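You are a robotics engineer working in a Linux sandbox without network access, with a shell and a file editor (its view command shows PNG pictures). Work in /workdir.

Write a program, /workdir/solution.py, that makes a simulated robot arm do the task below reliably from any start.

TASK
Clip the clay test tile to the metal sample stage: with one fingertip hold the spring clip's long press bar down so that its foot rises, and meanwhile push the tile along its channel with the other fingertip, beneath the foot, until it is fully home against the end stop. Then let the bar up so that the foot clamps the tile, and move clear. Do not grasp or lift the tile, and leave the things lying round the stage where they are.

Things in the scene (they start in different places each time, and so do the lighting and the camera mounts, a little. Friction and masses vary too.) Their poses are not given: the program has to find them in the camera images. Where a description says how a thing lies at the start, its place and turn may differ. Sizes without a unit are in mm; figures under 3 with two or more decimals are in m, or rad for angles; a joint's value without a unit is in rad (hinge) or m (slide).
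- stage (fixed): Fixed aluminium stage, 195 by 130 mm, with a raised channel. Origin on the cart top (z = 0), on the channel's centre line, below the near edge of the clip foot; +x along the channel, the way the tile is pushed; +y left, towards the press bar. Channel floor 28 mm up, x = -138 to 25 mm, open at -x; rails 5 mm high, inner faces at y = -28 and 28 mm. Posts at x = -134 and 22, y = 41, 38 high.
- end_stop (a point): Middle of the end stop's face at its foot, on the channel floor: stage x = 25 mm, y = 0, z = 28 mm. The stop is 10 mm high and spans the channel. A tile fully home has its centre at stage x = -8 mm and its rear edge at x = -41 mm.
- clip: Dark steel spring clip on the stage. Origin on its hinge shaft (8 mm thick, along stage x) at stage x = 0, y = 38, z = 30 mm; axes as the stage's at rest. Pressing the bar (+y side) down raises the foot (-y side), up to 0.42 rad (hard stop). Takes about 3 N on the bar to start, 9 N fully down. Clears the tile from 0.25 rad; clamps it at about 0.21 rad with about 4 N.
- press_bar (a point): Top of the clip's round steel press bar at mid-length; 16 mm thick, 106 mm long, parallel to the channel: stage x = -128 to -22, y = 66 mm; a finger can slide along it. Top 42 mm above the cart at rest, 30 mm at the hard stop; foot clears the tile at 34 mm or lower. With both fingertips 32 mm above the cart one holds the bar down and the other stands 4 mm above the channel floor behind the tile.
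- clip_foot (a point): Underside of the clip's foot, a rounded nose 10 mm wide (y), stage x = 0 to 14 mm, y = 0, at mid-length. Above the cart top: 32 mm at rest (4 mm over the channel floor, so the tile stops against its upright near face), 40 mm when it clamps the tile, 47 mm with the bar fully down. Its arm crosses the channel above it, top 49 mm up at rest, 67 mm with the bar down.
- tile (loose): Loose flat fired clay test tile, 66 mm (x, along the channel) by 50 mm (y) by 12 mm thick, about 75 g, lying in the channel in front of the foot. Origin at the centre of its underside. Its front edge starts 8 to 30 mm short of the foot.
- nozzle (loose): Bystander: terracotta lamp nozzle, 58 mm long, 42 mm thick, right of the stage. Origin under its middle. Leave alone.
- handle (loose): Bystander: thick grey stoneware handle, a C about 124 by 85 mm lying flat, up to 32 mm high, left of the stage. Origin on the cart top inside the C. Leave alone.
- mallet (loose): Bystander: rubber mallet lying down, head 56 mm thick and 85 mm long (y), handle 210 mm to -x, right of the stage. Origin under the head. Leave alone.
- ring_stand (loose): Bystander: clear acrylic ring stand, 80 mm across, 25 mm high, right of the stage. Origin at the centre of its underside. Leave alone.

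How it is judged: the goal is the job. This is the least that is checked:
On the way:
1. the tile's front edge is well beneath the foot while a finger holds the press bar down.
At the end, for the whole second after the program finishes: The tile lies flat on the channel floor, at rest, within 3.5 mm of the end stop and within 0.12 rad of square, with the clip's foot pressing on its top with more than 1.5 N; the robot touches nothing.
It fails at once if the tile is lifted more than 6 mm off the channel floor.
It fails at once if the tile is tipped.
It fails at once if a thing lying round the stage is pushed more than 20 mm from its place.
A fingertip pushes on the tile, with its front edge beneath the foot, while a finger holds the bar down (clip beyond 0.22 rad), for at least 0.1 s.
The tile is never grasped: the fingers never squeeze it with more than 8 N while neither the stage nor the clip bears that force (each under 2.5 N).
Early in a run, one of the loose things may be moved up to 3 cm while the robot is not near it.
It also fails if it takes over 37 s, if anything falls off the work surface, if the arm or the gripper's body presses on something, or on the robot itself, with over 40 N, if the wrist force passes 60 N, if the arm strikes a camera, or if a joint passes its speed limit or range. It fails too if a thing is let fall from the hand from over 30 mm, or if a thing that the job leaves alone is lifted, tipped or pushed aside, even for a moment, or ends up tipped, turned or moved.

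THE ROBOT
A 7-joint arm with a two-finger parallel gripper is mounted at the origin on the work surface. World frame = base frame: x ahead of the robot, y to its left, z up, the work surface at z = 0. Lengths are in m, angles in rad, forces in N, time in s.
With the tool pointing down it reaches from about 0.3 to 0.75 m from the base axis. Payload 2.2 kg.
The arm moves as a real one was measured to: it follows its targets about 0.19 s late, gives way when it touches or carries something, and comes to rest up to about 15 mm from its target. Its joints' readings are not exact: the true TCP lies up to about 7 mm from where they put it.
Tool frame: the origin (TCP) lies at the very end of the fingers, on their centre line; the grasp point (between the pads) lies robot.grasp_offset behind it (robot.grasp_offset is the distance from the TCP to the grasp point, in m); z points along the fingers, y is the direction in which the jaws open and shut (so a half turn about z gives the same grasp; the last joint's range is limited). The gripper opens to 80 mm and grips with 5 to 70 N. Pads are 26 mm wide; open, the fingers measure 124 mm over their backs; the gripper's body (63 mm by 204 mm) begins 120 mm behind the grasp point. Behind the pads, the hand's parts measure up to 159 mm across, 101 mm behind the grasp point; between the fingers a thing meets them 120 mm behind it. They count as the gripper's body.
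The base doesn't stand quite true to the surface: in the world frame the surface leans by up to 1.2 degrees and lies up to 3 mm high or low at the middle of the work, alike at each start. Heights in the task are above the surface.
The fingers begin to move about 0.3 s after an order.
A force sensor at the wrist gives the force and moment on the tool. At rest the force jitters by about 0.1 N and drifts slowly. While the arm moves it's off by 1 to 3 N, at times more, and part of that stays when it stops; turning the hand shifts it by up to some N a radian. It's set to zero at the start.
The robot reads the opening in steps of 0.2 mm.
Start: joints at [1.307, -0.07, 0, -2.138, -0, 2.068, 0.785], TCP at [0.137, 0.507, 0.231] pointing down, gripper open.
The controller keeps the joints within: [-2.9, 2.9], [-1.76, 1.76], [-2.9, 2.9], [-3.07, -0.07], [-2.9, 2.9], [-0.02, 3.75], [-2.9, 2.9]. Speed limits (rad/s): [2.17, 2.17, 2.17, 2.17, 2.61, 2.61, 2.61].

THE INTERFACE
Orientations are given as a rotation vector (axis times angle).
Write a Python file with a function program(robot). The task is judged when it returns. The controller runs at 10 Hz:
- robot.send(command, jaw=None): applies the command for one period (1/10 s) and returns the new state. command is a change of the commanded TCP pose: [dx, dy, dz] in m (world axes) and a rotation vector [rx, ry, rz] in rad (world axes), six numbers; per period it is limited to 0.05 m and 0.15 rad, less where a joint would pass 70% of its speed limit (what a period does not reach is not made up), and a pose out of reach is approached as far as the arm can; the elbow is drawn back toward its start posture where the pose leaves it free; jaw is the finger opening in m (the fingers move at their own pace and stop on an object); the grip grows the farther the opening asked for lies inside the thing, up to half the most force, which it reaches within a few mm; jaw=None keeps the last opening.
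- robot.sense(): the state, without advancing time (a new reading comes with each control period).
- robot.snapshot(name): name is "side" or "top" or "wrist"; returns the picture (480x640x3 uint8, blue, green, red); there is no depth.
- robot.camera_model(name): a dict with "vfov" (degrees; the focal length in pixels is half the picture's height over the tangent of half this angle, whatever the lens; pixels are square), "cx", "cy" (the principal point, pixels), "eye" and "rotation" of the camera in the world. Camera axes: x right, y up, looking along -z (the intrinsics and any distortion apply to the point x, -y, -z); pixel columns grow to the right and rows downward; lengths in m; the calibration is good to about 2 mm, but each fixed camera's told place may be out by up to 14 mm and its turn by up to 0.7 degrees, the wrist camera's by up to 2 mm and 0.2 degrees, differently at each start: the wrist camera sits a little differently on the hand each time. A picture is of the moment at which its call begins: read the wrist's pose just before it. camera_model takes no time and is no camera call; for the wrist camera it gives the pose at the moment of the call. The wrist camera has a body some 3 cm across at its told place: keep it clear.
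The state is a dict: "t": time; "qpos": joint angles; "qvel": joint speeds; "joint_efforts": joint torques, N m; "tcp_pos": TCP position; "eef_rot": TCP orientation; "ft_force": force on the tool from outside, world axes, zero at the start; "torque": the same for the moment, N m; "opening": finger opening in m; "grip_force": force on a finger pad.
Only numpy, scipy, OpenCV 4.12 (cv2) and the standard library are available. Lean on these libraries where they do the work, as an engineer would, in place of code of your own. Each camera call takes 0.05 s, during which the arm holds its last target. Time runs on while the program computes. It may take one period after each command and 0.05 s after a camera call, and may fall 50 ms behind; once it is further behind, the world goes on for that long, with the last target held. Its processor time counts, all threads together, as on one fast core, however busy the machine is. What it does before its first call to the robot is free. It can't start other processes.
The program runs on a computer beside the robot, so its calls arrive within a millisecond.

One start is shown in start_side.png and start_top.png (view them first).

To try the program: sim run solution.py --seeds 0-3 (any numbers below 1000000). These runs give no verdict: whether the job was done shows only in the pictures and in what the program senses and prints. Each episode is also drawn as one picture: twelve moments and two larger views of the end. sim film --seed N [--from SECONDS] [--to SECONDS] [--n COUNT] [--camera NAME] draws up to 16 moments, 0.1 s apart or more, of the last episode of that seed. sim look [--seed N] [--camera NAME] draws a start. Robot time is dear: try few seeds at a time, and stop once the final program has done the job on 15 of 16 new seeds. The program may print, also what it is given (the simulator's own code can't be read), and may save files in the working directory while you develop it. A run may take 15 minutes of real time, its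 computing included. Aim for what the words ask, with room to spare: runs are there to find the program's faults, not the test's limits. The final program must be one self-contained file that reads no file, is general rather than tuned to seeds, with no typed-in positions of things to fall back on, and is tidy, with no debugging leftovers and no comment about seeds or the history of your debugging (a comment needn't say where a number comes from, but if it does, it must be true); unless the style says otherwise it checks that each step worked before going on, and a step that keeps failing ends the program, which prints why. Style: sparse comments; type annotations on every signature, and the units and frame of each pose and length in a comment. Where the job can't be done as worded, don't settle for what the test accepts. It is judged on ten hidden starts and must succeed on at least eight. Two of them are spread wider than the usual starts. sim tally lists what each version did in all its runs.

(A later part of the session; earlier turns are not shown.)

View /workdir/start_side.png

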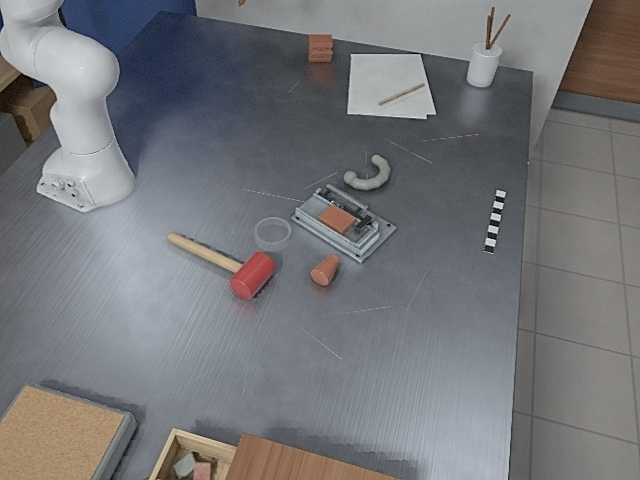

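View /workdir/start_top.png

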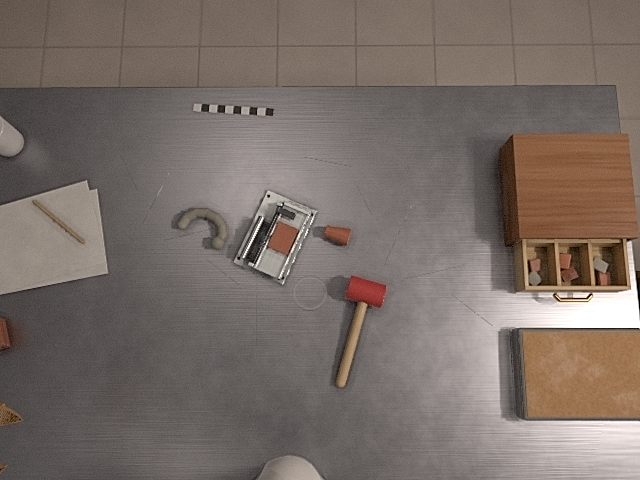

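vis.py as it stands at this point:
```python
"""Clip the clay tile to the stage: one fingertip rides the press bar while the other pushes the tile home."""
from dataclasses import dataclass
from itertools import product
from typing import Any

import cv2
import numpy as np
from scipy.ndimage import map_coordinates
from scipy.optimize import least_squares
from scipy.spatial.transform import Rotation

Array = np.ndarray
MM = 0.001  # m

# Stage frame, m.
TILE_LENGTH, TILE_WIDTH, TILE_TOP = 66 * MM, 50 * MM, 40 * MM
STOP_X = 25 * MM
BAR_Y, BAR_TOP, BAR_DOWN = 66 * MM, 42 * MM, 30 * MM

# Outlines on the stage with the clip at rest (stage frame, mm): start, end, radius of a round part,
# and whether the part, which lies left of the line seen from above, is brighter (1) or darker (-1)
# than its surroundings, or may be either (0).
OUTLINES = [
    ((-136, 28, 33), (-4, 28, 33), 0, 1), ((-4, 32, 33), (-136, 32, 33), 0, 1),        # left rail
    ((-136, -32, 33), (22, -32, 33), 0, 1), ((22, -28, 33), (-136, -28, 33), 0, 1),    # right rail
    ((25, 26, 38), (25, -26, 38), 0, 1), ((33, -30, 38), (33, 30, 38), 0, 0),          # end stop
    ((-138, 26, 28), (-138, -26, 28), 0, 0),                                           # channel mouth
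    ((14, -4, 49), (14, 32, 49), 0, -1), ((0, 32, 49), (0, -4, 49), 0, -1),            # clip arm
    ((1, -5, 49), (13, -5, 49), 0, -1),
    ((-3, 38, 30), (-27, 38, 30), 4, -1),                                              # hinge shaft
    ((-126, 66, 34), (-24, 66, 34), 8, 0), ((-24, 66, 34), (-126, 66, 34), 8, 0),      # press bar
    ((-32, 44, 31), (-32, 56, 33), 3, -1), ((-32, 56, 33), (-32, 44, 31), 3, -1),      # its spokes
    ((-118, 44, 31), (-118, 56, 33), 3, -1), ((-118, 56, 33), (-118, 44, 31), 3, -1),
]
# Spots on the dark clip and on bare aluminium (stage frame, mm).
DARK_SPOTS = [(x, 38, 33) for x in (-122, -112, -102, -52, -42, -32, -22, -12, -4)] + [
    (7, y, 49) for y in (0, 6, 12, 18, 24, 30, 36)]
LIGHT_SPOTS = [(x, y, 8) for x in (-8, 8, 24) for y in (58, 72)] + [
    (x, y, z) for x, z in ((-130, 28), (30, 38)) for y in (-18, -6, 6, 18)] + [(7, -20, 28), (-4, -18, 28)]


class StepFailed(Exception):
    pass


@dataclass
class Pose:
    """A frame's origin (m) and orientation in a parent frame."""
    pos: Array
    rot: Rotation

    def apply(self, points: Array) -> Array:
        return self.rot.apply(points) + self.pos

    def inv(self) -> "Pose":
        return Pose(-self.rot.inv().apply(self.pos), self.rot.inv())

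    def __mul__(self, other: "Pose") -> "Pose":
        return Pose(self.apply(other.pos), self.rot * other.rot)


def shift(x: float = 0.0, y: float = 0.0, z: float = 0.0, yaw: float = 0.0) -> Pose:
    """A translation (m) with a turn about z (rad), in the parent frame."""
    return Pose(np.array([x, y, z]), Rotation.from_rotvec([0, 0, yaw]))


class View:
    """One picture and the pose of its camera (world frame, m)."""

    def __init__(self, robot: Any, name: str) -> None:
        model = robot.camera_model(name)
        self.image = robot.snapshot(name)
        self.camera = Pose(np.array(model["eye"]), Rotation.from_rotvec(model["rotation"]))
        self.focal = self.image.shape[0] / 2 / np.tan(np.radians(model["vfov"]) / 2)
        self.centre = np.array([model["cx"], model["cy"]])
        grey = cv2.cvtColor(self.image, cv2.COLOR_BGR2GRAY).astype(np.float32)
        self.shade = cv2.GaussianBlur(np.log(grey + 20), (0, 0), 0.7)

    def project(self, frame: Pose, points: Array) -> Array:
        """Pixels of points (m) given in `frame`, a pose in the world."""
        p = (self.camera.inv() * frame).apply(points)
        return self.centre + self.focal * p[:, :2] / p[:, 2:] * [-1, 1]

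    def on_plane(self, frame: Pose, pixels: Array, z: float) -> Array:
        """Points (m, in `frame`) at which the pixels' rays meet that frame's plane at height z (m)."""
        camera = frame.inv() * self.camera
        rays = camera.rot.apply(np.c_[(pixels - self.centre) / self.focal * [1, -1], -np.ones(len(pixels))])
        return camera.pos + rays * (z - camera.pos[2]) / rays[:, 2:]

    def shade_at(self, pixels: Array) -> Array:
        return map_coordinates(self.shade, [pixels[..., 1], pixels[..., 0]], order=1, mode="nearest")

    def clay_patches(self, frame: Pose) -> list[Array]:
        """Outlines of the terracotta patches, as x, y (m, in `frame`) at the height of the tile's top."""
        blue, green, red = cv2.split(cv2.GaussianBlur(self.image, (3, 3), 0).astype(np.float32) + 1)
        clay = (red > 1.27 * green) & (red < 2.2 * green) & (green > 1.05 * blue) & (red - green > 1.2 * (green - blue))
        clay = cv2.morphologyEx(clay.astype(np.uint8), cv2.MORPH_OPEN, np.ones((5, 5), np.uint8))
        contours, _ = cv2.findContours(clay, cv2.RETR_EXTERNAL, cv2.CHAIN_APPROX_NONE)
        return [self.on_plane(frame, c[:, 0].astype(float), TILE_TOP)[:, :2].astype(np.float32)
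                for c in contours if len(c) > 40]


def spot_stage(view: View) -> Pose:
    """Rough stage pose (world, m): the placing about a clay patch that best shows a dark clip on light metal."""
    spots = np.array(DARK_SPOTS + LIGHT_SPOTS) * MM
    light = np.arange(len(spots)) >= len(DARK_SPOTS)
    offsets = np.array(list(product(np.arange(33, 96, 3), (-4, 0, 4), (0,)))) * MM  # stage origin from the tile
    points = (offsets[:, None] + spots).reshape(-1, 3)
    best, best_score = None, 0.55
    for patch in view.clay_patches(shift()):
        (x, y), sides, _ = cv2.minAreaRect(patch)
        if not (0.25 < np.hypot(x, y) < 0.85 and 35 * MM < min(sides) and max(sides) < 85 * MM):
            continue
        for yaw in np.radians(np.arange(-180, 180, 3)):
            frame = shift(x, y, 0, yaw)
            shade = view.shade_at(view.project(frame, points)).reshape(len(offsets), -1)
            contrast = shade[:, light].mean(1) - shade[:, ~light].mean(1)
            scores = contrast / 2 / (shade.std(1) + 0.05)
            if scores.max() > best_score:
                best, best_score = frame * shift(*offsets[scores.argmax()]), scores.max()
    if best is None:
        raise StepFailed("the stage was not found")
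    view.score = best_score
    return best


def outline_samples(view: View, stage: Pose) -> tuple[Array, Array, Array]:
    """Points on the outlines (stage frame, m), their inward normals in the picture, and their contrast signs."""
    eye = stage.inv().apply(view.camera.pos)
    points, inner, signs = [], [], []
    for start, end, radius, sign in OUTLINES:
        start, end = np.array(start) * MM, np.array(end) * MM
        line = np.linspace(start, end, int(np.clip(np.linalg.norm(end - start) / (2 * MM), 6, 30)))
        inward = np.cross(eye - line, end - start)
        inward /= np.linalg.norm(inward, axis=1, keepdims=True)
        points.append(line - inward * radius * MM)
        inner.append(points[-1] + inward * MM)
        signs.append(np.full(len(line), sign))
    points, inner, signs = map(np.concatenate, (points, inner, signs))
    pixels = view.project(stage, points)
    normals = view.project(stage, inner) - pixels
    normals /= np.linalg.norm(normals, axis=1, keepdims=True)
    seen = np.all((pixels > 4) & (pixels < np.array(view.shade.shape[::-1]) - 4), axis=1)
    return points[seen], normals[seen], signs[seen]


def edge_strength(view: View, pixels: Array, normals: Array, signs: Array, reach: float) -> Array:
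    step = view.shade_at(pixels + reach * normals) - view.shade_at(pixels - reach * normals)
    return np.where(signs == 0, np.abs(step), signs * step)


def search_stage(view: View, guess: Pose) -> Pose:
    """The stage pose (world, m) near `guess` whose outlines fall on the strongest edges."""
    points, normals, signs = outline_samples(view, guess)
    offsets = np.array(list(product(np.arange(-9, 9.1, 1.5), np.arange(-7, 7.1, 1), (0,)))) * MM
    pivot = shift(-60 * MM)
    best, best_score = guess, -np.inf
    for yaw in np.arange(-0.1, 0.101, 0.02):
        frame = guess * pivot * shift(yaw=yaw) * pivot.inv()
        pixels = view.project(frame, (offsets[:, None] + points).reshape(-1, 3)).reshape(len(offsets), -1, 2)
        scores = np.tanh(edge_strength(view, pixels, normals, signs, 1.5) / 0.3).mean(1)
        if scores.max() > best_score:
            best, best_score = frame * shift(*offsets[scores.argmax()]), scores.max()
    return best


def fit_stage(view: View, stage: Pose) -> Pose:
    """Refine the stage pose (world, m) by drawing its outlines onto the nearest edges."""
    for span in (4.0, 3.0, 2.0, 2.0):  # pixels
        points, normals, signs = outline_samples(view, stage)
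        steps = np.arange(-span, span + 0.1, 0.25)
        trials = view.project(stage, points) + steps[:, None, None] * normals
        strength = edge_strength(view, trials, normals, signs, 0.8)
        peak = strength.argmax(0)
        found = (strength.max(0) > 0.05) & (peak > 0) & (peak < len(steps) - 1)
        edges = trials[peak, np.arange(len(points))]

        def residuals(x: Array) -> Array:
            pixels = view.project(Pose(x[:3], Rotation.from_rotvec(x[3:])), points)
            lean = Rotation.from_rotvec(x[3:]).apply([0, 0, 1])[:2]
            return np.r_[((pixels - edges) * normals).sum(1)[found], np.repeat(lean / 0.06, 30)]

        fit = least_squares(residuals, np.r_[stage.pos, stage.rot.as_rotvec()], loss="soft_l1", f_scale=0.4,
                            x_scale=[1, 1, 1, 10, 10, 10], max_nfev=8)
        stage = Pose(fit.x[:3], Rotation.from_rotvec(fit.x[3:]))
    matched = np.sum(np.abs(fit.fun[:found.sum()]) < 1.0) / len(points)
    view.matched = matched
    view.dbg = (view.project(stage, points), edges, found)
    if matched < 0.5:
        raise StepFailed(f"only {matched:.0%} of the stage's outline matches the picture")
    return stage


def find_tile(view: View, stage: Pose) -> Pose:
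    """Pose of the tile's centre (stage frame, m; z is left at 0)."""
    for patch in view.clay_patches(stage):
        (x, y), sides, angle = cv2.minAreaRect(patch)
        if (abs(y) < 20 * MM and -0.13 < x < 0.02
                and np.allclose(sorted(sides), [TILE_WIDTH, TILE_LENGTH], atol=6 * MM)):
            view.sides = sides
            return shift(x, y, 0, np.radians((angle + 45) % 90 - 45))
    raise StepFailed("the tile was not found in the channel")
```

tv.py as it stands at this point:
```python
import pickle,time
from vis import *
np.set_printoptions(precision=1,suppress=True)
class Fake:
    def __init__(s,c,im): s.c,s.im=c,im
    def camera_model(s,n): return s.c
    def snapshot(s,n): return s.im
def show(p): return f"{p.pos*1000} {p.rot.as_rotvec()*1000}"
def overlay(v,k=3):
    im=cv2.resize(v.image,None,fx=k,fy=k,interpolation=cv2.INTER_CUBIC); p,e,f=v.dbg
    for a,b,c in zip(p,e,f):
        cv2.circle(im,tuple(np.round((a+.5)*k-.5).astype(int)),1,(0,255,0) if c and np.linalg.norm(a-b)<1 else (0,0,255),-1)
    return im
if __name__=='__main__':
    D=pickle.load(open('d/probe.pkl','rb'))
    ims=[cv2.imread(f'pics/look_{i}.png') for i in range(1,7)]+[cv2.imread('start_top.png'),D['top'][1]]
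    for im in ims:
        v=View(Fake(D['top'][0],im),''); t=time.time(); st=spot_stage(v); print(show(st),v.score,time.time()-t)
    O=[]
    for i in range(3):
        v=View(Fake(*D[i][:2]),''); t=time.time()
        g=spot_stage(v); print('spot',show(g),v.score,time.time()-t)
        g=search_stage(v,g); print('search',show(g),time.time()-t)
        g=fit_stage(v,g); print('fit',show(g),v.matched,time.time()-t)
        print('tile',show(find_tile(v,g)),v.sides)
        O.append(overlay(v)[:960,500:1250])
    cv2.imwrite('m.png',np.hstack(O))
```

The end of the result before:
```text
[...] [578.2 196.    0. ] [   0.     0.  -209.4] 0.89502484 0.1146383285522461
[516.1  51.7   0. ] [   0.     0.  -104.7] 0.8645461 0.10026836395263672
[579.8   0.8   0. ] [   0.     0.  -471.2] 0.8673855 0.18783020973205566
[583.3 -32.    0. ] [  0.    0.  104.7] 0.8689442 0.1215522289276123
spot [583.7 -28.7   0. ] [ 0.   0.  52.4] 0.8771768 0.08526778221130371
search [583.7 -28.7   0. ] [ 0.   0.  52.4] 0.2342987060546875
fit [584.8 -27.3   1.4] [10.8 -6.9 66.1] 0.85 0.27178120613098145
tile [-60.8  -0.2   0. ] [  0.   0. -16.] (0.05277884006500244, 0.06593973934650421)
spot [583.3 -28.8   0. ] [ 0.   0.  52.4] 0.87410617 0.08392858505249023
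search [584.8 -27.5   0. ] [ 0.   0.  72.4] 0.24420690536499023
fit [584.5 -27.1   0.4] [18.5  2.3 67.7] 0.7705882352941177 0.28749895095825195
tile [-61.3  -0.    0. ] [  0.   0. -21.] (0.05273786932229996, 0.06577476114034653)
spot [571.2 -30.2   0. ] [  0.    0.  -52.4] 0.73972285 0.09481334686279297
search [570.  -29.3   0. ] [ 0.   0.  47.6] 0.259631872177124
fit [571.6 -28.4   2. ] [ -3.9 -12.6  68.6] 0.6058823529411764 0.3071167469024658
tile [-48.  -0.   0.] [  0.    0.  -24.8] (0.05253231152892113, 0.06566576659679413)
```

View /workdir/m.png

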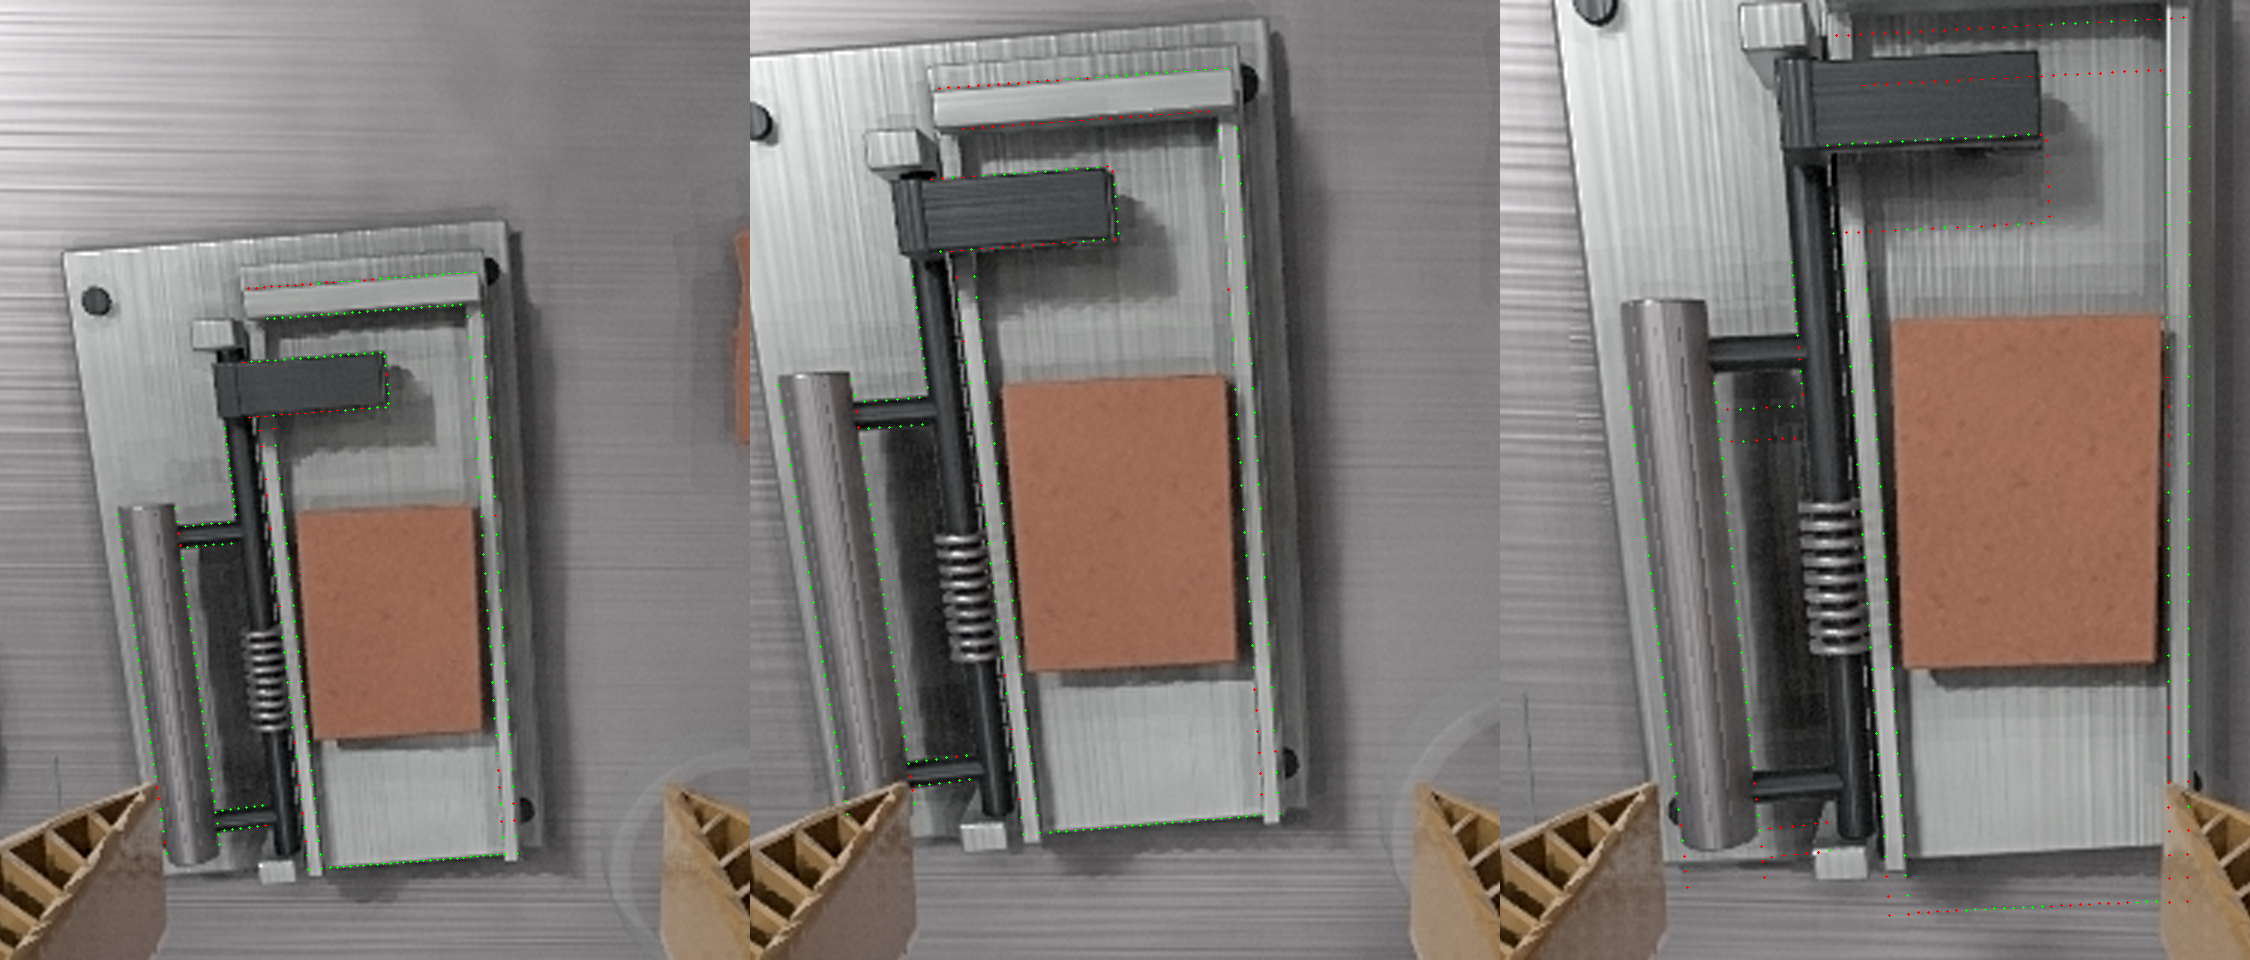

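```bash
cd /workdir; python3 - <<'E'
s=open('vis.py').read()
s=s.replace("""    ((-32, 44, 31), (-32, 56, 33), 3, -1),""","""    ((-22, 60, 38), (-22, 72, 38), 0, 0),
    ((-32, 44, 31), (-32, 56, 33), 3, -1),""")
s=s.replace("np.arange(-9, 9.1, 1.5)","np.arange(-15, 15.1, 1.5)")
s=s.replace("""    matched = np.sum(np.abs(fit.fun[:found.sum()]) < 1.0) / len(points)
""","""    close = found & (np.abs(((view.project(stage, points) - edges) * normals).sum(1)) < 1.2)
    along = np.diff(view.project(stage, np.array([[-0.1, 0, 0], [0, 0, 0]])), axis=0)[0]
    across = np.abs(normals @ along) > 0.7 * np.linalg.norm(along)
    matched = min(close[across].mean(), close[~across].mean())
""")
open('vis.py','w').write(s)
E
cat > mot.py <<'E'


HAND_YAW = -0.30   # rad about stage z: the bar finger's edge lies across the bar, and that finger leads
HAND_ROLL = -0.03  # rad about stage x: the pushing fingertip stands 2 mm above the other
HAND = Rotation.from_euler("xzx", [np.pi, HAND_YAW, HAND_ROLL])  # tool orientation, stage frame
JAW = 63 * MM
TIP_THICKNESS = 2 * MM
PAD_WIDTH = 26 * MM
BAR_TIP = Pose(np.array([0, -(JAW + TIP_THICKNESS) / 2, 0]), Rotation.identity())  # tool frame, m
# From the bar fingertip to the pushing fingertip's leading corner (stage frame, m).
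PUSHER = HAND.apply([PAD_WIDTH / 2, JAW + TIP_THICKNESS, 0])


class Arm:
    """Steers the bar fingertip, trimming away the arm's standing error."""

    def __init__(self, robot: Any) -> None:
        self.robot = robot
        self.state = robot.sense()
        self.command = self.tcp()      # world frame, m
        self.goals = [self.tip()] * 3  # latest fingertip goals, world frame, m
        self.trim = np.zeros(6)        # world axes, m and rad

    def tcp(self) -> Pose:
        return Pose(np.array(self.state["tcp_pos"]), Rotation.from_rotvec(self.state["eef_rot"]))

    def tip(self) -> Pose:
        return self.tcp() * BAR_TIP

    def step(self, goal: Pose, gain: float) -> None:
        """One period towards the fingertip goal (world frame, m)."""
        due, tip = self.goals[-2], self.tip()
        self.trim += gain * np.r_[due.pos - tip.pos, (due.rot * tip.rot.inv()).as_rotvec()]
        self.trim = np.clip(self.trim, -TRIM_LIMIT, TRIM_LIMIT)
        self.goals = self.goals[1:] + [goal]
        command = Pose(goal.pos + self.trim[:3], Rotation.from_rotvec(self.trim[3:]) * goal.rot) * BAR_TIP.inv()
        change = np.r_[command.pos - self.command.pos, (command.rot * self.command.rot.inv()).as_rotvec()]
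        self.state = self.robot.send(change, JAW)
        self.command = command

    def move(self, goal: Pose, duration: float, settle: float, gain: float = 0.0) -> None:
        start = self.goals[-1]
        turn = (goal.rot * start.rot.inv()).as_rotvec()
        for u in np.linspace(0, 1, round(duration * 10) + 1)[1:]:
            s = u * u * (3 - 2 * u)
            self.step(Pose(start.pos + s * (goal.pos - start.pos), Rotation.from_rotvec(s * turn) * start.rot), gain)
        for k in range(round(settle * 10)):
            self.step(goal, 0.3 if k > 1 else gain)

TRIM_LIMIT = np.array([0.03] * 3 + [0.1] * 3)

def tip_at(stage: Pose, x: float, z: float) -> Pose:
    return stage * Pose(np.array([x, BAR_Y, z]), HAND)

import pickle
np.set_printoptions(precision=1,suppress=True,linewidth=200)
def show(p): return f"{p.pos*1000} {p.rot.as_rotvec()*1000}"
def program(robot: Any) -> None:
    views=[]
    def look(n):
        v=View(robot,n); views.append((robot.camera_model(n),v.image)); pickle.dump(views,open('d/exp.pkl','wb')); return v
    arm = Arm(robot)
    stage = spot_stage(look("top"))
    arm.move(tip_at(stage, -95*MM, 170*MM), 3.0, 0.6)
    v=look("wrist")
    stage=fit_stage(v,search_stage(v,spot_stage(v))); tile=find_tile(v,stage); print(show(stage),v.matched,show(tile))
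    x=tile.pos[0]-TILE_LENGTH/2-PUSHER[0]-8*MM
    step0=arm.step
    def step(goal,gain):
        step0(goal,gain); t=stage.inv()*arm.tip(); ri=stage.rot.inv()
        print(f"{arm.state['t']:.1f}",'g',stage.inv().apply(goal.pos)*1000,'p',t.pos*1000,'r',(t.rot*HAND.inv()).as_rotvec()*1000,'trim',ri.apply(arm.trim[:3])*1000,'F',ri.apply(arm.state['ft_force']),'T',ri.apply(arm.state['torque'])*100, round(arm.state['opening']*1000,1))
    arm.step=step
    arm.move(tip_at(stage,x,55*MM),1.5,1.2)
    v=look("wrist"); stage=fit_stage(v,stage); tile=find_tile(v,stage); print(show(stage),v.matched,show(tile))
    z=55*MM
    while z>29*MM and arm.state['ft_force'][2]<16:
        z-=1*MM; arm.step(tip_at(stage,x,z),0.2)
    z=30.5*MM
    for i in range(10): arm.step(tip_at(stage,x,z),0.2)
    look('wrist')
    xe=STOP_X-TILE_LENGTH-PUSHER[0]+3*MM
    while x<xe and np.linalg.norm(arm.state['ft_force'])<30:
        x+=1.5*MM; arm.step(tip_at(stage,x,z),0.2)
    for i in range(5): arm.step(tip_at(stage,x,z),0.2)
    look('wrist')
    arm.move(tip_at(stage,x-8*MM,z),0.6,0.5,0.2)
    arm.move(tip_at(stage,x-8*MM,50*MM),1.2,0,0.2)
    arm.step=step0
    arm.move(tip_at(stage, -95*MM, 150*MM), 1.5, 0.6)
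    v=look("wrist"); stage=fit_stage(v,stage); tile=find_tile(v,stage); print(show(stage),v.matched,show(tile))
    print(PUSHER*1000)
E
python3 tv.py | tail -12; cat vis.py mot.py > exp.py; sim run exp.py --seeds 1
```

```text
spot [583.7 -28.7   0. ] [ 0.   0.  52.4] 0.8771768 0.07857346534729004
search [583.7 -28.7   0. ] [ 0.   0.  52.4] 0.33600664138793945
fit [584.8 -27.3   1.4] [10.6 -6.9 66. ] 0.8838383838383839 0.3758881092071533
tile [-60.8  -0.2   0. ] [  0.    0.  -15.8] (0.05277970805764198, 0.06593980640172958)
spot [583.3 -28.8   0. ] [ 0.   0.  52.4] 0.87410617 0.07575106620788574
search [584.8 -27.5   0. ] [ 0.   0.  72.4] 0.3443024158477783
fit [584.5 -27.1   0.4] [18.3  2.3 67.7] 0.6554054054054054 0.3833317756652832
tile [-61.3  -0.    0. ] [  0.   0. -21.] (0.05273863300681114, 0.06577449291944504)
spot [571.2 -30.2   0. ] [  0.    0.  -52.4] 0.73972285 0.08344292640686035
search [583.5 -28.6   0. ] [ 0.   0.  47.6] 0.3065512180328369
fit [584.4 -27.4   1.3] [ 1.7 -4.  68.6] 0.9238578680203046 0.3431670665740967
tile [-61.2   0.    0. ] [  0.    0.  -24.6] (0.052560362964868546, 0.06568042188882828)
seed 1: ran (20.65 s, 0.25 s of it while the program computed)
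  peaks (forces smoothed over 0.04 s; joint_speed as a share of its limit): {'wrist_N': 30.21, 'joint_speed': 0.19}
  printed:
    [643.9  68.7   0.9] [ -7.5 -11.9 437.4] 0.7686567164179104 [-55.7   0.6   0. ] [ 0.   0.  -9.7]
    4.0 g [-98.8  93.3 169.5] p [-98.8  94.1 171.2] r [ 10.   10.6 -19.2] trim [6.6 3.1 0.1] F [-1.2  0.8  0.1] T [12.4 -3.1 -0.3] 62.9
    4.2 g [-98.5  92.3 165.4] p [-98.6  94.  170.9] r [ 10.   10.  -19.7] trim [6.6 3.1 0.1] F [-1.2  0.6  0.3] T [14.7  0.2 -0.3] 62.9
    4.2 g [-98.   90.8 158.9] p [-97.7  93.6 169.7] r [  9.5   8.6 -20.7] trim [6.6 3.1 0.1] F [-1.5  0.3  0.1] T [13.6  0.1 -0.7] 62.9
    4.3 g [-97.3  88.8 150.7] p [-96.3  92.4 166.7] r [  8.4   6.9 -22.9] trim [6.6 3.1 0.1] F [-1.1  0.4  0.9] T [14.7 -0.9 -2.5] 62.9
    4.5 g [-96.6  86.5 140.9] p [-94.4  90.5 161.3] r [  6.6   5.5 -26.3] trim [6.6 3.1 0.1] F [-1.4  0.7  1.1] T [13.7 -0.1  0.2] 62.9
    4.5 g [-95.7  83.9 130.2] p [-92.3  88.1 153.4] r [  4.6   4.3 -30.6] trim [6.6 3.1 0.1] F [0.1 0.1 1.3] T [15.8 -0.5  0.5] 62.9
    4.7 g [-94.9  81.2 118.8] p [-90.8  85.7 143.3] r [  2.5   3.5 -34.6] trim [6.6 3.1 0.1] F [-0.5 -0.5  0.7] T [15.4 -0.4 -0.5] 62.9
    4.8 g [-94.   78.4 107.2] p [-89.8  83.2 132. ] r [  1.2   3.1 -35.5] trim [6.6 3.1 0.1] F [-0.6  0.6  0.8] T [15.2 -0.6 -0.8] 62.9
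    4.8 g [-93.1  75.7  95.8] p [-88.9  80.6 120.1] r [  0.3   2.7 -34.8] trim [6.6 3.1 0.1] F [-0.6  0.6  0.5] T [15.6 -0.6 -1.2] 62.9
    5.0 g [-92.2  73.2  85.1] p [-88.2  77.8 108.3] r [ -0.4   2.3 -33.4] trim [6.6 3.1 0.1] F [-2.4  0.3 -0.2] T [16.4  0.9  0.9] 62.9
    5.0 g [-91.5  70.8  75.3] p [-87.5  75.1  96.9] r [ -1.1   1.8 -31.8] trim [6.6 3.1 0.1] F [-2.3  0.9 -0.1] T [14.7  0.6  0.8] 62.9
    5.2 g [-90.8  68.9  67.1] p [-86.8  72.6  86.2] r [ -1.8   1.6 -30.1] trim [6.6 3.1 0.1] F [-1.3  0.1  0.4] T [16.4  1.8  0.9] 62.9
    5.2 g [-90.3  67.3  60.6] p [-86.2  70.3  76.4] r [ -2.3   1.5 -28.6] trim [6.6 3.1 0.1] F [-1.   1.2 -1.4] T [14.6  0.9  1.1] 62.9
    5.3 g [-90.   66.4  56.5] p [-85.9  68.5  68. ] r [ -2.8   1.7 -27.3] trim [6.6 3.1 0.1] F [-1.8 -0.2  0. ] T [15.3  0.1 -1.6] 62.9
    5.5 g [-89.9  66.   55. ] p [-86.   67.2  61.4] r [ -3.    2.3 -26.3] trim [6.6 3.1 0.1] F [-0.9  0.4 -0.5] T [15.4 -2.2  0.9] 62.9
    5.5 g [-89.9  66.   55. ] p [-86.2  66.5  57. ] r [ -2.9   3.2 -25.8] trim [6.6 3.1 0.1] F [-0.8  0.2  0.1] T [15.4 -0.3  1.4] 62.9
    5.7 g [-89.9  66.   55. ] p [-86.3  66.4  55.1] r [ -2.1   3.6 -26. ] trim [6.6 3.1 0.1] F [-1.1  0.6 -0.5] T [14.9  1.2  0.9] 62.9
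    5.8 g [-89.9  66.   55. ] p [-86.2  66.7  54.9] r [ -0.9   3.1 -26. ] trim [5.5 3.  0. ] F [-1.  1.  0.] T [14.8 -0.9 -1.6] 62.9
    5.8 g [-89.9  66.   55. ] p [-86.   66.9  54.9] r [  0.1   2.3 -23. ] trim [4.4 2.8 0.1] F [-1.3  0.7  0.1] T [17.1  1.  -0.6] 62.9
    6.0 g [-89.9  66.   55. ] p [-86.   66.8  54.9] r [  1.1   1.3 -17.5] trim [3.2 2.5 0.1] F [-1.5  1.  -0.1] T [15.1  1.9 -0.4] 62.9
    6.0 g [-89.9  66.   55. ] p [-86.1  66.3  54.9] r [  2.1   0.6 -11.4] trim [2.  2.3 0.1] F [-1.2  0.4  0.4] T [16.5  0.8  0.3] 62.9
    6.2 g [-89.9  66.   55. ] p [-86.3  65.8  54.9] r [ 3.  -0.1 -6.2] trim [0.9 2.2 0.1] F [-1.1  0.7  0. ] T [14.2  3.3 -1. ] 62.9
    6.2 g [-89.9  66.   55. ] p [-86.5  65.4  54.8] r [ 3.9 -0.6 -2.3] trim [-0.2  2.3  0.2] F [-1.1  0.9  0.4] T [14.3 -0.6 -0.6] 62.9
    6.3 g [-89.9  66.   55. ] p [-86.8  65.4  54.5] r [ 4.8 -1.   0.1] trim [-1.2  2.4  0.2] F [-1.5  0.7 -0.1] T [12.5  0.7 -0.7] 62.9
    6.5 g [-89.9  66.   55. ] p [-87.3  65.7  53.9] r [ 5.6 -1.1  0.9] trim [-2.2  2.6  0.4] F [-1.1  0.5 -0.1] T [12.   0.5 -1.2] 62.9
    6.5 g [-89.9  66.   55. ] p [-87.8  66.2  53.2] r [ 6.5 -1.   1.2] trim [-3.   2.7  0.7] F [-1.   0.9  0.3] T [11.7  1.2  0.4] 62.9
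    6.7 g [-89.9  66.   55. ] p [-88.2  66.7  52.7] r [ 7.3 -0.9  1.5] trim [-3.6  2.7  1.2] F [-1.2  0.4  0.1] T [13.3 -0.1  2. ] 62.9
    [643.2  68.6   1. ] [ -9.4  -2.  435.3] 0.6 [-55.8   0.    0. ] [ 0.   0.  -7.1]
    6.8 g [-89.9  66.   54. ] p [-88.6  66.9  51.2] r [  8.1 -10.7   3.9] trim [-3.9  2.5  1.7] F [-1.3  0.8 -0.3] T [14.2  2.2 -0.4] 62.9
    6.9 g [-89.9  66.   53. ] p [-88.5  67.2  51.2] r [  8.3 -10.7   4.5] trim [-4.2  2.3  2.2] F [-1.2  0.6  0. ] T [13.2  3.4 -0.4] 62.9
    7.0 g [-89.9  66.   52. ] p [-88.5  67.4  51.1] r [  7.8 -10.4   6.5] trim [-4.5  2.   2.8] F [-1.1  0.6  0.1] T [15.  -1.3  0.6] 62.9
    7.1 g [-89.9  66.   51. ] p [-88.6  67.4  51.1] r [  6.8 -10.    8.9] trim [-4.8  1.7  3.1] F [-1.1  0.6  0.1] T [14.5  1.3 -0.8] 62.9
    7.2 g [-89.9  66.   50. ] p [-88.8  67.1  51. ] r [ 5.5 -9.5 11.1] trim [-5.   1.5  3.3] F [-1.3  0.7 -0. ] T [15.2 -0.4  1. ] 62.9
    7.3 g [-89.9  66.   49. ] p [-89.   66.7  50.9] r [ 4.3 -8.9 13.1] trim [-5.3  1.2  3.3] F [-1.4  0.3 -0.1] T [14.6  1.1  0.3] 62.9
    7.4 g [-89.9  66.   48. ] p [-89.2  66.3  50.8] r [ 3.1 -8.4 13.5] trim [-5.4  1.1  3.1] F [-1.3  0.3  0.2] T [12.6  1.5 -0.1] 62.9
    7.5 g [-89.9  66.   47. ] p [-89.6  66.1  50.6] r [ 2.1 -7.6 12.2] trim [-5.6  1.   2.8] F [-1.3  0.5  0.5] T [14.6 -0.6 -1.5] 62.9
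    7.6 g [-89.9  66.   46. ] p [-90.1  66.1  50.1] r [ 1.4 -6.3 10.2] trim [-5.6  1.   2.3] F [-1.2  0.6  0. ] T [14.9  1.6 -0.6] 62.9
    7.7 g [-89.9  66.   45. ] p [-90.7  66.3  49.6] r [ 1.  -4.8  7.8] trim [-5.6  1.   1.6] F [-1.2  0.3  0.3] T [16.6 -1.5  1.7] 62.9
    7.8 g [-89.9  66.   44. ] p [-91.4  66.6  49. ] r [ 0.8 -3.4  5.6] trim [-5.4  0.9  0.9] F [-1.4  0.6  0.8] T [15.7 -1.9 -1.6] 62.9
    7.9 g [-89.9  66.   43. ] p [-92.   66.9  48.3] r [ 0.8 -1.8  3.7] trim [-5.1  0.8  0.1] F [-1.3  0.6  0.3] T [14.4  0.8 -1. ] 62.9
    8.0 g [-89.9  66.   42. ] p [-92.6  67.   47.2] r [1.1 0.3 2.1] trim [-4.7  0.6 -0.7] F [-1.1  0.8  0.6] T [14.8 -2.4  0.6] 62.9
    8.1 g [-89.9  66.   41. ] p [-93.4  67.2  45.5] r [1.6 3.2 0.9] trim [-4.2  0.4 -1.6] F [-1.4  0.9  0.5] T [16.  -0.6 -0.4] 62.9
    8.2 g [-89.9  66.   40. ] p [-94.3  67.4  43.7] r [ 2.3  6.5 -0.1] trim [-3.5  0.2 -2.3] F [-0.7  1.1  0.4] T [17.1 -8.8 -2.4] 62.9
    8.3 g [-89.9  66.   39. ] p [-93.9  67.5  42.8] r [ 2.3  5.6 -0.7] trim [-2.6 -0.1 -2.8] F [-1.6  1.   2.9] T [26.   5.9 -2. ] 62.9
    8.4 g [-89.9  66.   38. ] p [-93.8  67.5  42.8] r [ 2.2  5.1 -0.6] trim [-1.8 -0.4 -3.4] F [-1.8  0.7  3. ] T [27.2 16.   0.3] 62.9
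    8.5 g [-89.9  66.   37. ] p [-93.7  67.5  42.5] r [ 2.3  4.7 -0.4] trim [-1.  -0.7 -4.1] F [-2.1  1.   3.3] T [38.6 26.8  1.3] 62.9
    8.6 g [-89.9  66.   36. ] p [-93.5  67.7  41.6] r [2.5 4.6 0.1] trim [-0.3 -1.  -5. ] F [-2.5  1.9  3.4] T [46.9 33.9  4.4] 62.9
    8.7 g [-89.9  66.   35. ] p [-93.4  68.   40.3] r [2.7 4.6 0.7] trim [ 0.4 -1.3 -5.9] F [-2.8  1.6  3.7] T [56.5 43.8  2.9] 62.9
    8.8 g [-89.9  66.   34. ] p [-93.3  68.4  38.7] r [2.9 4.8 1.2] trim [ 1.1 -1.8 -6.8] F [-3.   1.8  4.3] T [63.7 53.2  4.9] 62.9
    8.9 g [-89.9  66.   33. ] p [-93.2  68.7  37.2] r [3.  4.8 1.7] trim [ 1.8 -2.2 -7.5] F [-3.6  2.1  4.6] T [73.2 59.   4.5] 62.9
    9.0 g [-89.9  66.   32. ] p [-93.1  68.9  35.7] r [3.1 4.7 1.9] trim [ 2.5 -2.8 -8.2] F [-3.6  2.3  5. ] T [82.6 64.9  8. ] 62.9
    9.1 g [-89.9  66.   31. ] p [-92.9  69.1  34.4] r [3.1 4.6 2.2] trim [ 3.1 -3.4 -8.7] F [-3.9  2.4  5.4] T [88.6 69.5  8.3] 62.9
    9.2 g [-89.9  66.   30. ] p [-92.8  69.2  33.1] r [3.1 4.3 2.3] trim [ 3.7 -4.  -9.2] F [-3.6  2.8  6.1] T [99.2 76.6  8. ] 62.9
    9.3 g [-89.9  66.   29. ] p [-92.6  69.2  31.8] r [3.1 4.  2.3] trim [ 4.3 -4.6 -9.6] F [-3.7  3.4  6.1] T [108.2  78.8   6.4] 62.9
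    9.4 g [-89.9  66.   30.5] p [-92.5  69.3  30.6] r [3.  3.7 2.3] trim [  4.8  -5.3 -10. ] F [-4.1  3.5  5.8] T [114.2  80.6  11.2] 62.9
    9.5 g [-89.9  66.   30.5] p [-91.6  69.2  30. ] r [2.2 1.4 2. ] trim [  5.3  -5.9 -10.3] F [-2.9  3.1  5.8] T [101.   44.6  11.1] 62.9
    9.6 g [-89.9  66.   30.5] p [-91.   69.   30.2] r [ 1.6 -0.2  1.7] trim [  5.7  -6.6 -10.2] F [-3.8  3.8  6.6] T [121.5  73.4   9.1] 62.9
    9.7 g [-89.9  66.   30.5] p [-91.   68.8  30.2] r [ 1.8 -0.3  1.4] trim [  5.9  -7.2 -10.1] F [-3.9  3.9  6.6] T [130.5  77.3   9.9] 62.9
    9.8 g [-89.9  66.   30.5] p [-90.9  68.7  30.2] r [ 1.9 -0.5  1.2] trim [  6.1  -7.7 -10.1] F [-4.2  4.1  6.9] T [137.   83.3  12.2] 62.9
    9.9 g [-89.9  66.   30.5] p [-90.8  68.6  30.3] r [ 1.9 -0.8  1.2] trim [  6.3  -8.3 -10. ] F [-4.3  4.3  6.6] T [142.2  83.4  10.4] 62.9
    10.0 g [-89.9  66.   30.5] p [-90.7  68.4  30.4] r [ 1.8 -1.   1.2] trim [  6.5  -8.8 -10. ] F [-4.2  4.4  6.5] T [143.9  85.1  10. ] 62.9
    10.1 g [-89.9  66.   30.5] p [-90.6  68.3  30.5] r [ 1.6 -1.2  1.2] trim [ 6.7 -9.3 -9.9] F [-4.3  4.6  6.7] T [152.1  91.3  10.4] 62.9
    10.2 g [-89.9  66.   30.5] p [-90.5  68.   30.6] r [ 1.3 -1.5  1.2] trim [  6.8  -9.7 -10. ] F [-4.4  4.6  7.2] T [155.4  92.7  10.8] 62.9
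    10.3 g [-89.9  66.   30.5] p [-90.3  67.8  30.7] r [ 1.2 -1.7  1.1] trim [  6.9 -10.2 -10. ] F [-4.4  4.5  6.9] T [160.2  94.2   9.5] 62.9
    10.4 g [-88.4  66.   30.5] p [-90.3  67.8  30.8] r [ 1.1 -1.8  1.1] trim [  7.  -10.5 -10. ] F [-4.6  4.9  7. ] T [163.2  99.   11.4] 62.9
    10.6 g [-86.9  66.   30.5] p [-89.9  67.6  30.8] r [ 0.8 -2.1  1.2] trim [  7.1 -10.9 -10.1] F [-5.2  4.8  6.9] T [165.6 116.8  14.1] 62.9
    10.7 g [-85.4  66.   30.5] p [-89.5  67.4  30.6] r [ 0.4 -2.1  1.6] trim [  7.4 -11.2 -10.1] F [-5.8  5.   7. ] T [167.8 137.5  12.9] 62.9
    10.8 g [-83.9  66.   30.5] p [-89.   67.3  30.1] r [ 0.1 -1.8  2.2] trim [  7.9 -11.5 -10.2] F [-6.5  5.2  7.2] T [173.9 162.3  15.2] 62.9
    10.8 g [-82.4  66.   30.5] p [-88.   67.   29.7] r [-0.3 -2.   2.5] trim [  8.6 -11.8 -10.1] F [-6.6  5.4  7.7] T [164.  156.   15.2] 62.9
    10.9 g [-80.9  66.   30.5] p [-85.9  66.3  29.9] r [-1.4 -3.8  2.2] trim [  9.4 -12.   -9.9] F [-6.   4.9  8.1] T [158.4 155.5  16.7] 62.9
    11.1 g [-79.4  66.   30.5] p [-83.   65.2  30.3] r [-2.8 -6.7  1.7] trim [ 10.1 -12.   -9.8] F [-6.9  4.5  8.1] T [146.6 153.4  13.2] 62.9
    11.2 g [-77.9  66.   30.5] p [-80.2  64.1  30.6] r [-4.1 -9.2  1.2] trim [ 10.5 -11.8  -9.8] F [-6.7  3.9  7.4] T [141.7 169.7  15.2] 62.9
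    11.2 g [-76.4  66.   30.5] p [-78.3  63.3  30.5] r [-4.7 -9.4  0.6] trim [ 10.7 -11.5  -9.8] F [-6.8  3.7  8.1] T [130.9 173.5  13. ] 62.9
    11.3 g [-74.9  66.   30.5] p [-76.8  62.7  30.5] r [-4.9 -8.2  0.1] trim [ 10.8 -10.9  -9.8] F [-6.5  3.6  7.7] T [116.4 168.4  10.7] 62.9
    11.4 g [-73.4  66.   30.5] p [-75.2  62.   30.6] r [-5.1 -6.8 -0.5] trim [ 10.9 -10.3  -9.8] F [-6.9  2.5  7.6] T [104.3 170.3  11. ] 62.9
    11.6 g [-71.9  66.   30.5] p [-73.4  61.2  30.8] r [-5.4 -5.7 -1.1] trim [10.9 -9.5 -9.8] F [-7.2  2.2  8.3] T [ 91.1 175.8  11.8] 62.9
    11.7 g [-70.4  66.   30.5] p [-71.8  60.6  30.9] r [-5.6 -4.4 -1.7] trim [10.9 -8.5 -9.8] F [-7.3  1.5  7.9] T [ 73.5 178.1  12.1] 62.9
    11.8 g [-68.9  66.   30.5] p [-70.2  60.   31.1] r [-6.  -3.6 -2.1] trim [10.9 -7.4 -9.9] F [-7.   1.1  7.9] T [ 57.  177.1   9.7] 62.9
    11.8 g [-67.4  66.   30.5] p [-68.6  59.4  31.1] r [-6.5 -2.9 -2.4] trim [ 10.8  -6.2 -10. ] F [-7.2  0.5  7.6] T [ 28.1 166.7   7.8] 62.9
    11.9 g [-65.9  66.   30.5] p [-66.3  58.3  31.2] r [-8.1 -4.6 -3. ] trim [ 10.8  -4.9 -10.2] F [-5.5 -1.3  7.3] T [-17.7 137.7   5.6] 62.9
    12.1 g [-64.4  66.   30.5] p [-62.4  54.6  32.1] r [-13.   -8.7  -4. ] trim [ 10.6  -3.3 -10.3] F [-2.4 -4.6  5.7] T [-101.2   62.     0.2] 62.9
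    12.2 g [-62.9  66.   30.5] p [-58.5  51.6  32.2] r [-15.  -12.5  -6.5] trim [  9.9  -1.1 -10.6] F [-2.9 -3.4  4.2] T [-90.5  57.9  -0.1] 62.9
    12.2 g [-61.4  66.   30.5] p [-56.8  51.3  30.3] r [-14.9 -11.5  -6.1] trim [  8.7   1.8 -11. ] F [-3.8 -4.1  5.3] T [-128.4   83.8    1.9] 62.9
    12.3 g [-59.9  66.   30.5] p [-56.2  51.3  29. ] r [-14.6 -10.1  -6.3] trim [  7.5   4.8 -10.9] F [-5.  -5.2  7. ] T [-144.2  125.1   -4.2] 62.9
    12.4 g [-58.4  66.   30.5] p [-56.3  51.5  29.1] r [-14.2  -8.6  -6.4] trim [  6.4   7.7 -10.6] F [-4.8 -6.4  5.7] T [-184.2  110.3   -4.4] 62.9
    12.6 g [-56.9  66.   30.5] p [-56.2  51.6  29. ] r [-14.1  -7.2  -6.1] trim [  5.7  10.6 -10.3] F [-5.  -7.3  6.1] T [-214.9  117.4   -2.9] 62.9
    12.7 g [-55.4  66.   30.5] p [-56.2  51.7  29. ] r [-13.8  -5.1  -5.7] trim [  5.3  13.5 -10. ] F [-5.2 -8.2  5.8] T [-247.8  123.4   -2.8] 62.9
    12.8 g [-53.9  66.   30.5] p [-56.2  51.9  29. ] r [-13.5  -2.6  -5.3] trim [ 5.1 16.3 -9.8] F [-6.  -9.3  5.7] T [-276.7  134.8   -5.2] 62.9
    12.8 g [-52.4  66.   30.5] p [-56.2  52.   29. ] r [-13.1   0.3  -4.8] trim [ 5.3 19.2 -9.5] F [ -6.  -10.1   5.5] T [-306.9  150.8   -1.8] 62.9
    12.9 g [-50.9  66.   30.5] p [-56.1  52.1  29. ] r [-12.7   3.3  -4.4] trim [ 5.7 22.  -9.2] F [ -6.7 -11.    5.8] T [-336.1  170.2   -2.3] 62.9
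    13.1 g [-49.4  66.   30.5] p [-56.1  52.2  29. ] r [-12.2   6.5  -4. ] trim [ 6.5 24.8 -8.9] F [ -7.6 -11.9   5.7] T [-364.8  191.1   -2.4] 62.9
    13.2 g [-47.9  66.   30.5] p [-56.   52.3  29. ] r [-11.8   9.6  -3.7] trim [ 7.5 27.5 -8.6] F [ -8.4 -12.7   5.8] T [-393.6  218.5   -1.6] 62.9
    13.2 g [-46.4  66.   30.5] p [-56.   52.4  29. ] r [-11.5  12.7  -3.3] trim [ 8.4 29.3 -8.3] F [ -9.  -13.6   5.9] T [-421.4  244.8    2.4] 62.9
    13.3 g [-44.9  66.   30.5] p [-55.9  52.4  29. ] r [-10.9  15.6  -3.1] trim [ 8.7 29.1 -8. ] F [ -9.9 -14.1   6. ] T [-433.3  273.2    1.9] 62.9
    13.4 g [-43.4  66.   30.5] p [-55.8  52.4  29. ] r [-10.4  17.9  -3.1] trim [ 9.2 28.9 -7.7] F [-10.8 -14.    6.3] T [-427.1  290.1    1.6] 62.9
    13.6 g [-41.9  66.   30.5] p [-55.8  52.4  29. ] r [-10.   19.7  -3.1] trim [ 9.9 28.5 -7.5] F [-11.3 -13.5   6.6] T [-422.4  313.5    2. ] 62.9
    13.7 g [-40.4  66.   30.5] p [-55.7  52.4  29. ] r [-9.7 21.1 -3.1] trim [10.9 28.1 -7.2] F [-12.  -13.4   6.7] T [-413.9  339.2    1.6] 62.9
    13.8 g [-38.9  66.   30.5] p [-55.5  52.4  29.1] r [-9.4 22.4 -3. ] trim [12.1 27.5 -6.9] F [-12.7 -13.2   6.9] T [-408.9  359.7   -5.6] 62.9
    13.8 g [-37.4  66.   30.5] p [-55.3  52.4  29.1] r [-8.8 24.  -3.1] trim [13.6 26.8 -6.7] F [-13.6 -12.4   6.9] T [-390.6  384.6   -9.3] 62.9
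    13.9 g [-35.9  66.   30.5] p [-55.1  52.3  29.2] r [-8.  25.5 -3.3] trim [15.2 26.1 -6.4] F [-14.8 -11.8   7.6] T [-374.9  416.6  -13.5] 62.9
    14.1 g [-34.4  66.   30.5] p [-54.9  52.3  29.2] r [-7.  27.2 -3.6] trim [17.1 25.2 -6.2] F [-15.7 -11.5   8.2] T [-359.5  445.8  -19.5] 62.9
    14.2 g [-32.9  66.   30.5] p [-54.7  52.2  29.2] r [-6.  28.9 -3.9] trim [19.2 24.2 -6. ] F [-16.6 -10.9   8.6] T [-343.7  481.4  -25.7] 62.9
    14.2 g [-31.4  66.   30.5] p [-54.4  52.2  29.3] r [-4.9 30.8 -4.2] trim [21.4 23.2 -5.8] F [-18.  -10.3   9.3] T [-329.   518.6  -30.7] 62.9
    14.3 g [-29.9  66.   30.5] p [-54.1  52.1  29.3] r [-3.7 32.8 -4.7] trim [23.9 22.  -5.6] F [-19.4  -9.7   9.6] T [-315.2  558.   -38. ] 62.9
    14.4 g [-29.9  66.   30.5] p [-53.8  52.   29.4] r [-1.8 34.4 -6.3] trim [26.6 20.8 -5.4] F [-20.9  -8.7   9.9] T [-302.1  598.4  -46.7] 62.9
    14.6 g [-29.9  66.   30.5] p [-53.4  51.9  29.5] r [ 0.5 35.1 -9.1] trim [29.4 19.4 -5.2] F [-21.8  -8.3  10.6] T [-289.8  630.1  -52.4] 62.9
    14.7 g [-29.9  66.   30.5] p [-53.   51.8  29.6] r [  2.7  34.5 -12. ] trim [32.2 18.2 -5. ] F [-22.7  -8.1  11.3] T [-278.4  662.6  -59.5] 62.9
    14.8 g [-29.9  66.   30.5] p [-52.6  51.8  29.7] r [  4.6  33.5 -14.8] trim [34.9 16.9 -4.9] F [-23.3  -7.7  11.4] T [-266.1  687.7  -65.9] 62.9
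    14.8 g [-29.9  66.   30.5] p [-52.3  51.7  29.8] r [  6.3  32.7 -17. ] trim [37.6 15.7 -4.7] F [-24.4  -7.   12.1] T [-257.1  718.7  -69.4] 62.9
    15.0 g [-30.5  66.   30.5] p [-52.   51.6  29.9] r [  8.1  31.8 -19.3] trim [39.9 14.6 -4.6] F [-25.2  -6.7  12.4] T [-246.5  742.   -76.1] 62.9
    15.1 g [-32.   66.   30.5] p [-51.9  51.6  29.9] r [  8.8  31.5 -20. ] trim [39.9 14.6 -4.5] F [-25.5  -6.7  12.3] T [-241.2  748.   -75. ] 62.9
    15.2 g [-33.9  66.   30.5] p [-52.   51.6  29.9] r [  9.3  31.4 -19.5] trim [39.9 14.6 -4.5] F [-25.6  -6.6  12.4] T [-243.2  750.2  -77.8] 62.9
    15.3 g [-35.8  66.   30.5] p [-52.   51.6  29.9] r [ 10.1  31.2 -17.8] trim [39.9 14.6 -4.4] F [-25.6  -6.   12.7] T [-238.3  752.2  -80.6] 63.2
    15.4 g [-37.3  66.   30.5] p [-52.2  51.7  29.9] r [ 11.2  31.1 -15.8] trim [39.9 14.6 -4.3] F [-25.1  -6.3  13.7] T [-237.6  740.7  -85.9] 63.2
    15.5 g [-37.9  66.   30.5] p [-52.2  51.6  29.8] r [ 11.9  30.3 -14. ] trim [39.9 14.6 -4.2] F [-25.9  -6.   15.7] T [-235.7  770.2  -91.9] 63.2
    15.6 g [-37.9  66.   30.5] p [-52.2  51.6  29.8] r [ 11.6  26.8 -12.4] trim [39.9 14.6 -4.1] F [-26.3  -5.9  15.6] T [-235.1  772.6  -96.4] 63.2
    15.7 g [-37.9  66.   30.5] p [-52.3  51.7  29.8] r [ 10.5  21.  -10.9] trim [39.9 14.6 -4. ] F [-26.4  -6.1  15.4] T [-234.6  772.6  -99.1] 63.2
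    15.8 g [-37.9  66.   30.5] p [-52.3  51.7  29.8] r [ 9.1 14.8 -9.5] trim [39.9 14.6 -3.8] F [-26.2  -5.9  15.4] T [-229.9  767.5 -105.8] 63.2
    15.9 g [-37.9  66.   30.5] p [-52.3  51.7  29.8] r [ 8.   9.9 -7.8] trim [39.9 14.6 -3.7] F [-26.   -6.   15.1] T [-230.4  757.6 -109.9] 63.2
    16.0 g [-37.9  66.   30.5] p [-52.3  51.7  29.9] r [ 7.4  7.4 -6.3] trim [39.9 14.6 -3.5] F [-26.   -6.1  15. ] T [-228.9  753.5 -112.9] 63.2
    16.1 g [-37.9  66.   30.9] p [-52.4  51.7  29.8] r [ 7.3  7.  -4.7] trim [39.9 14.6 -3.4] F [-26.1  -6.2  14.9] T [-236.3  758.1 -113.1] 63.2
    16.2 g [-37.9  66.   31.9] p [-52.5  51.7  29.9] r [ 7.3  7.  -3.5] trim [39.9 14.6 -3.3] F [-26.3  -6.1  14.8] T [-237.7  763.3 -113.5] 63.2
    16.3 g [-37.9  66.   33.5] p [-52.5  51.7  29.9] r [ 7.3  6.9 -2.8] trim [39.9 14.6 -3.1] F [-26.   -6.1  14. ] T [-239.7  756.  -111.6] 63.2
    16.4 g [-37.9  66.   35.6] p [-52.5  51.7  30. ] r [ 7.3  6.8 -2.3] trim [39.9 14.6 -2.8] F [-25.8  -6.4  13. ] T [-238.5  749.9 -114.4] 63.2
    16.5 g [-37.9  66.   37.8] p [-52.5  51.7  30.1] r [ 7.2  6.7 -1.9] trim [39.9 14.6 -2.1] F [-25.7  -6.4  11.8] T [-236.1  744.6 -111.6] 63.2
    16.6 g [-37.9  66.   40.2] p [-52.5  51.7  30.2] r [ 7.2  6.6 -1.3] trim [39.9 14.6 -1. ] F [-25.5  -6.5  10.1] T [-234.8  738.6 -110.7] 63.2
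    16.7 g [-37.9  66.   42.7] p [-52.5  51.7  30.4] r [ 7.1  6.4 -0.3] trim [39.9 14.5  0.5] F [-25.3  -6.5   8.4] T [-234.3  728.7 -104.7] 63.2
    16.8 g [-37.9  66.   44.9] p [-52.6  51.8  30.6] r [7.1 6.2 0.6] trim [39.9 14.5  2.4] F [-24.9  -6.6   6.3] T [-230.6  720.7  -99.4] 63.2
    16.9 g [-37.9  66.   47. ] p [-52.6  51.8  30.8] r [7.  6.  1.5] trim [39.9 14.5  4.8] F [-24.4  -6.6   4.2] T [-220.1  707.6  -97. ] 63.2
    17.0 g [-37.9  66.   48.6] p [-52.6  51.8  31. ] r [6.9 5.7 2.3] trim [39.9 14.5  7.6] F [-24.2  -6.5   2.3] T [-211.2  702.3  -94.6] 63.2
    17.1 g [-37.9  66.   49.6] p [-52.6  51.8  31.3] r [6.9 5.4 2.8] trim [39.9 14.4 10.8] F [-23.9  -6.5  -0.1] T [-203.8  689.1  -90.5] 63.2
    17.2 g [-37.9  66.   50. ] p [-52.5  51.9  31.5] r [6.8 5.1 2.9] trim [39.9 14.4 14.2] F [-23.8  -6.5  -1.7] T [-197.7  687.9  -89.1] 63.2
    [643.5  68.4   0.7] [ -6.2  -3.5 435.7] 0.7702702702702703 [-44.1  -4.1   0. ] [   0.     0.  -270.4]
    [ -6.8 -65.9   2. ]
seed 1 drawn, picture: /workdir/pics/film_2_1.png
1 run
```

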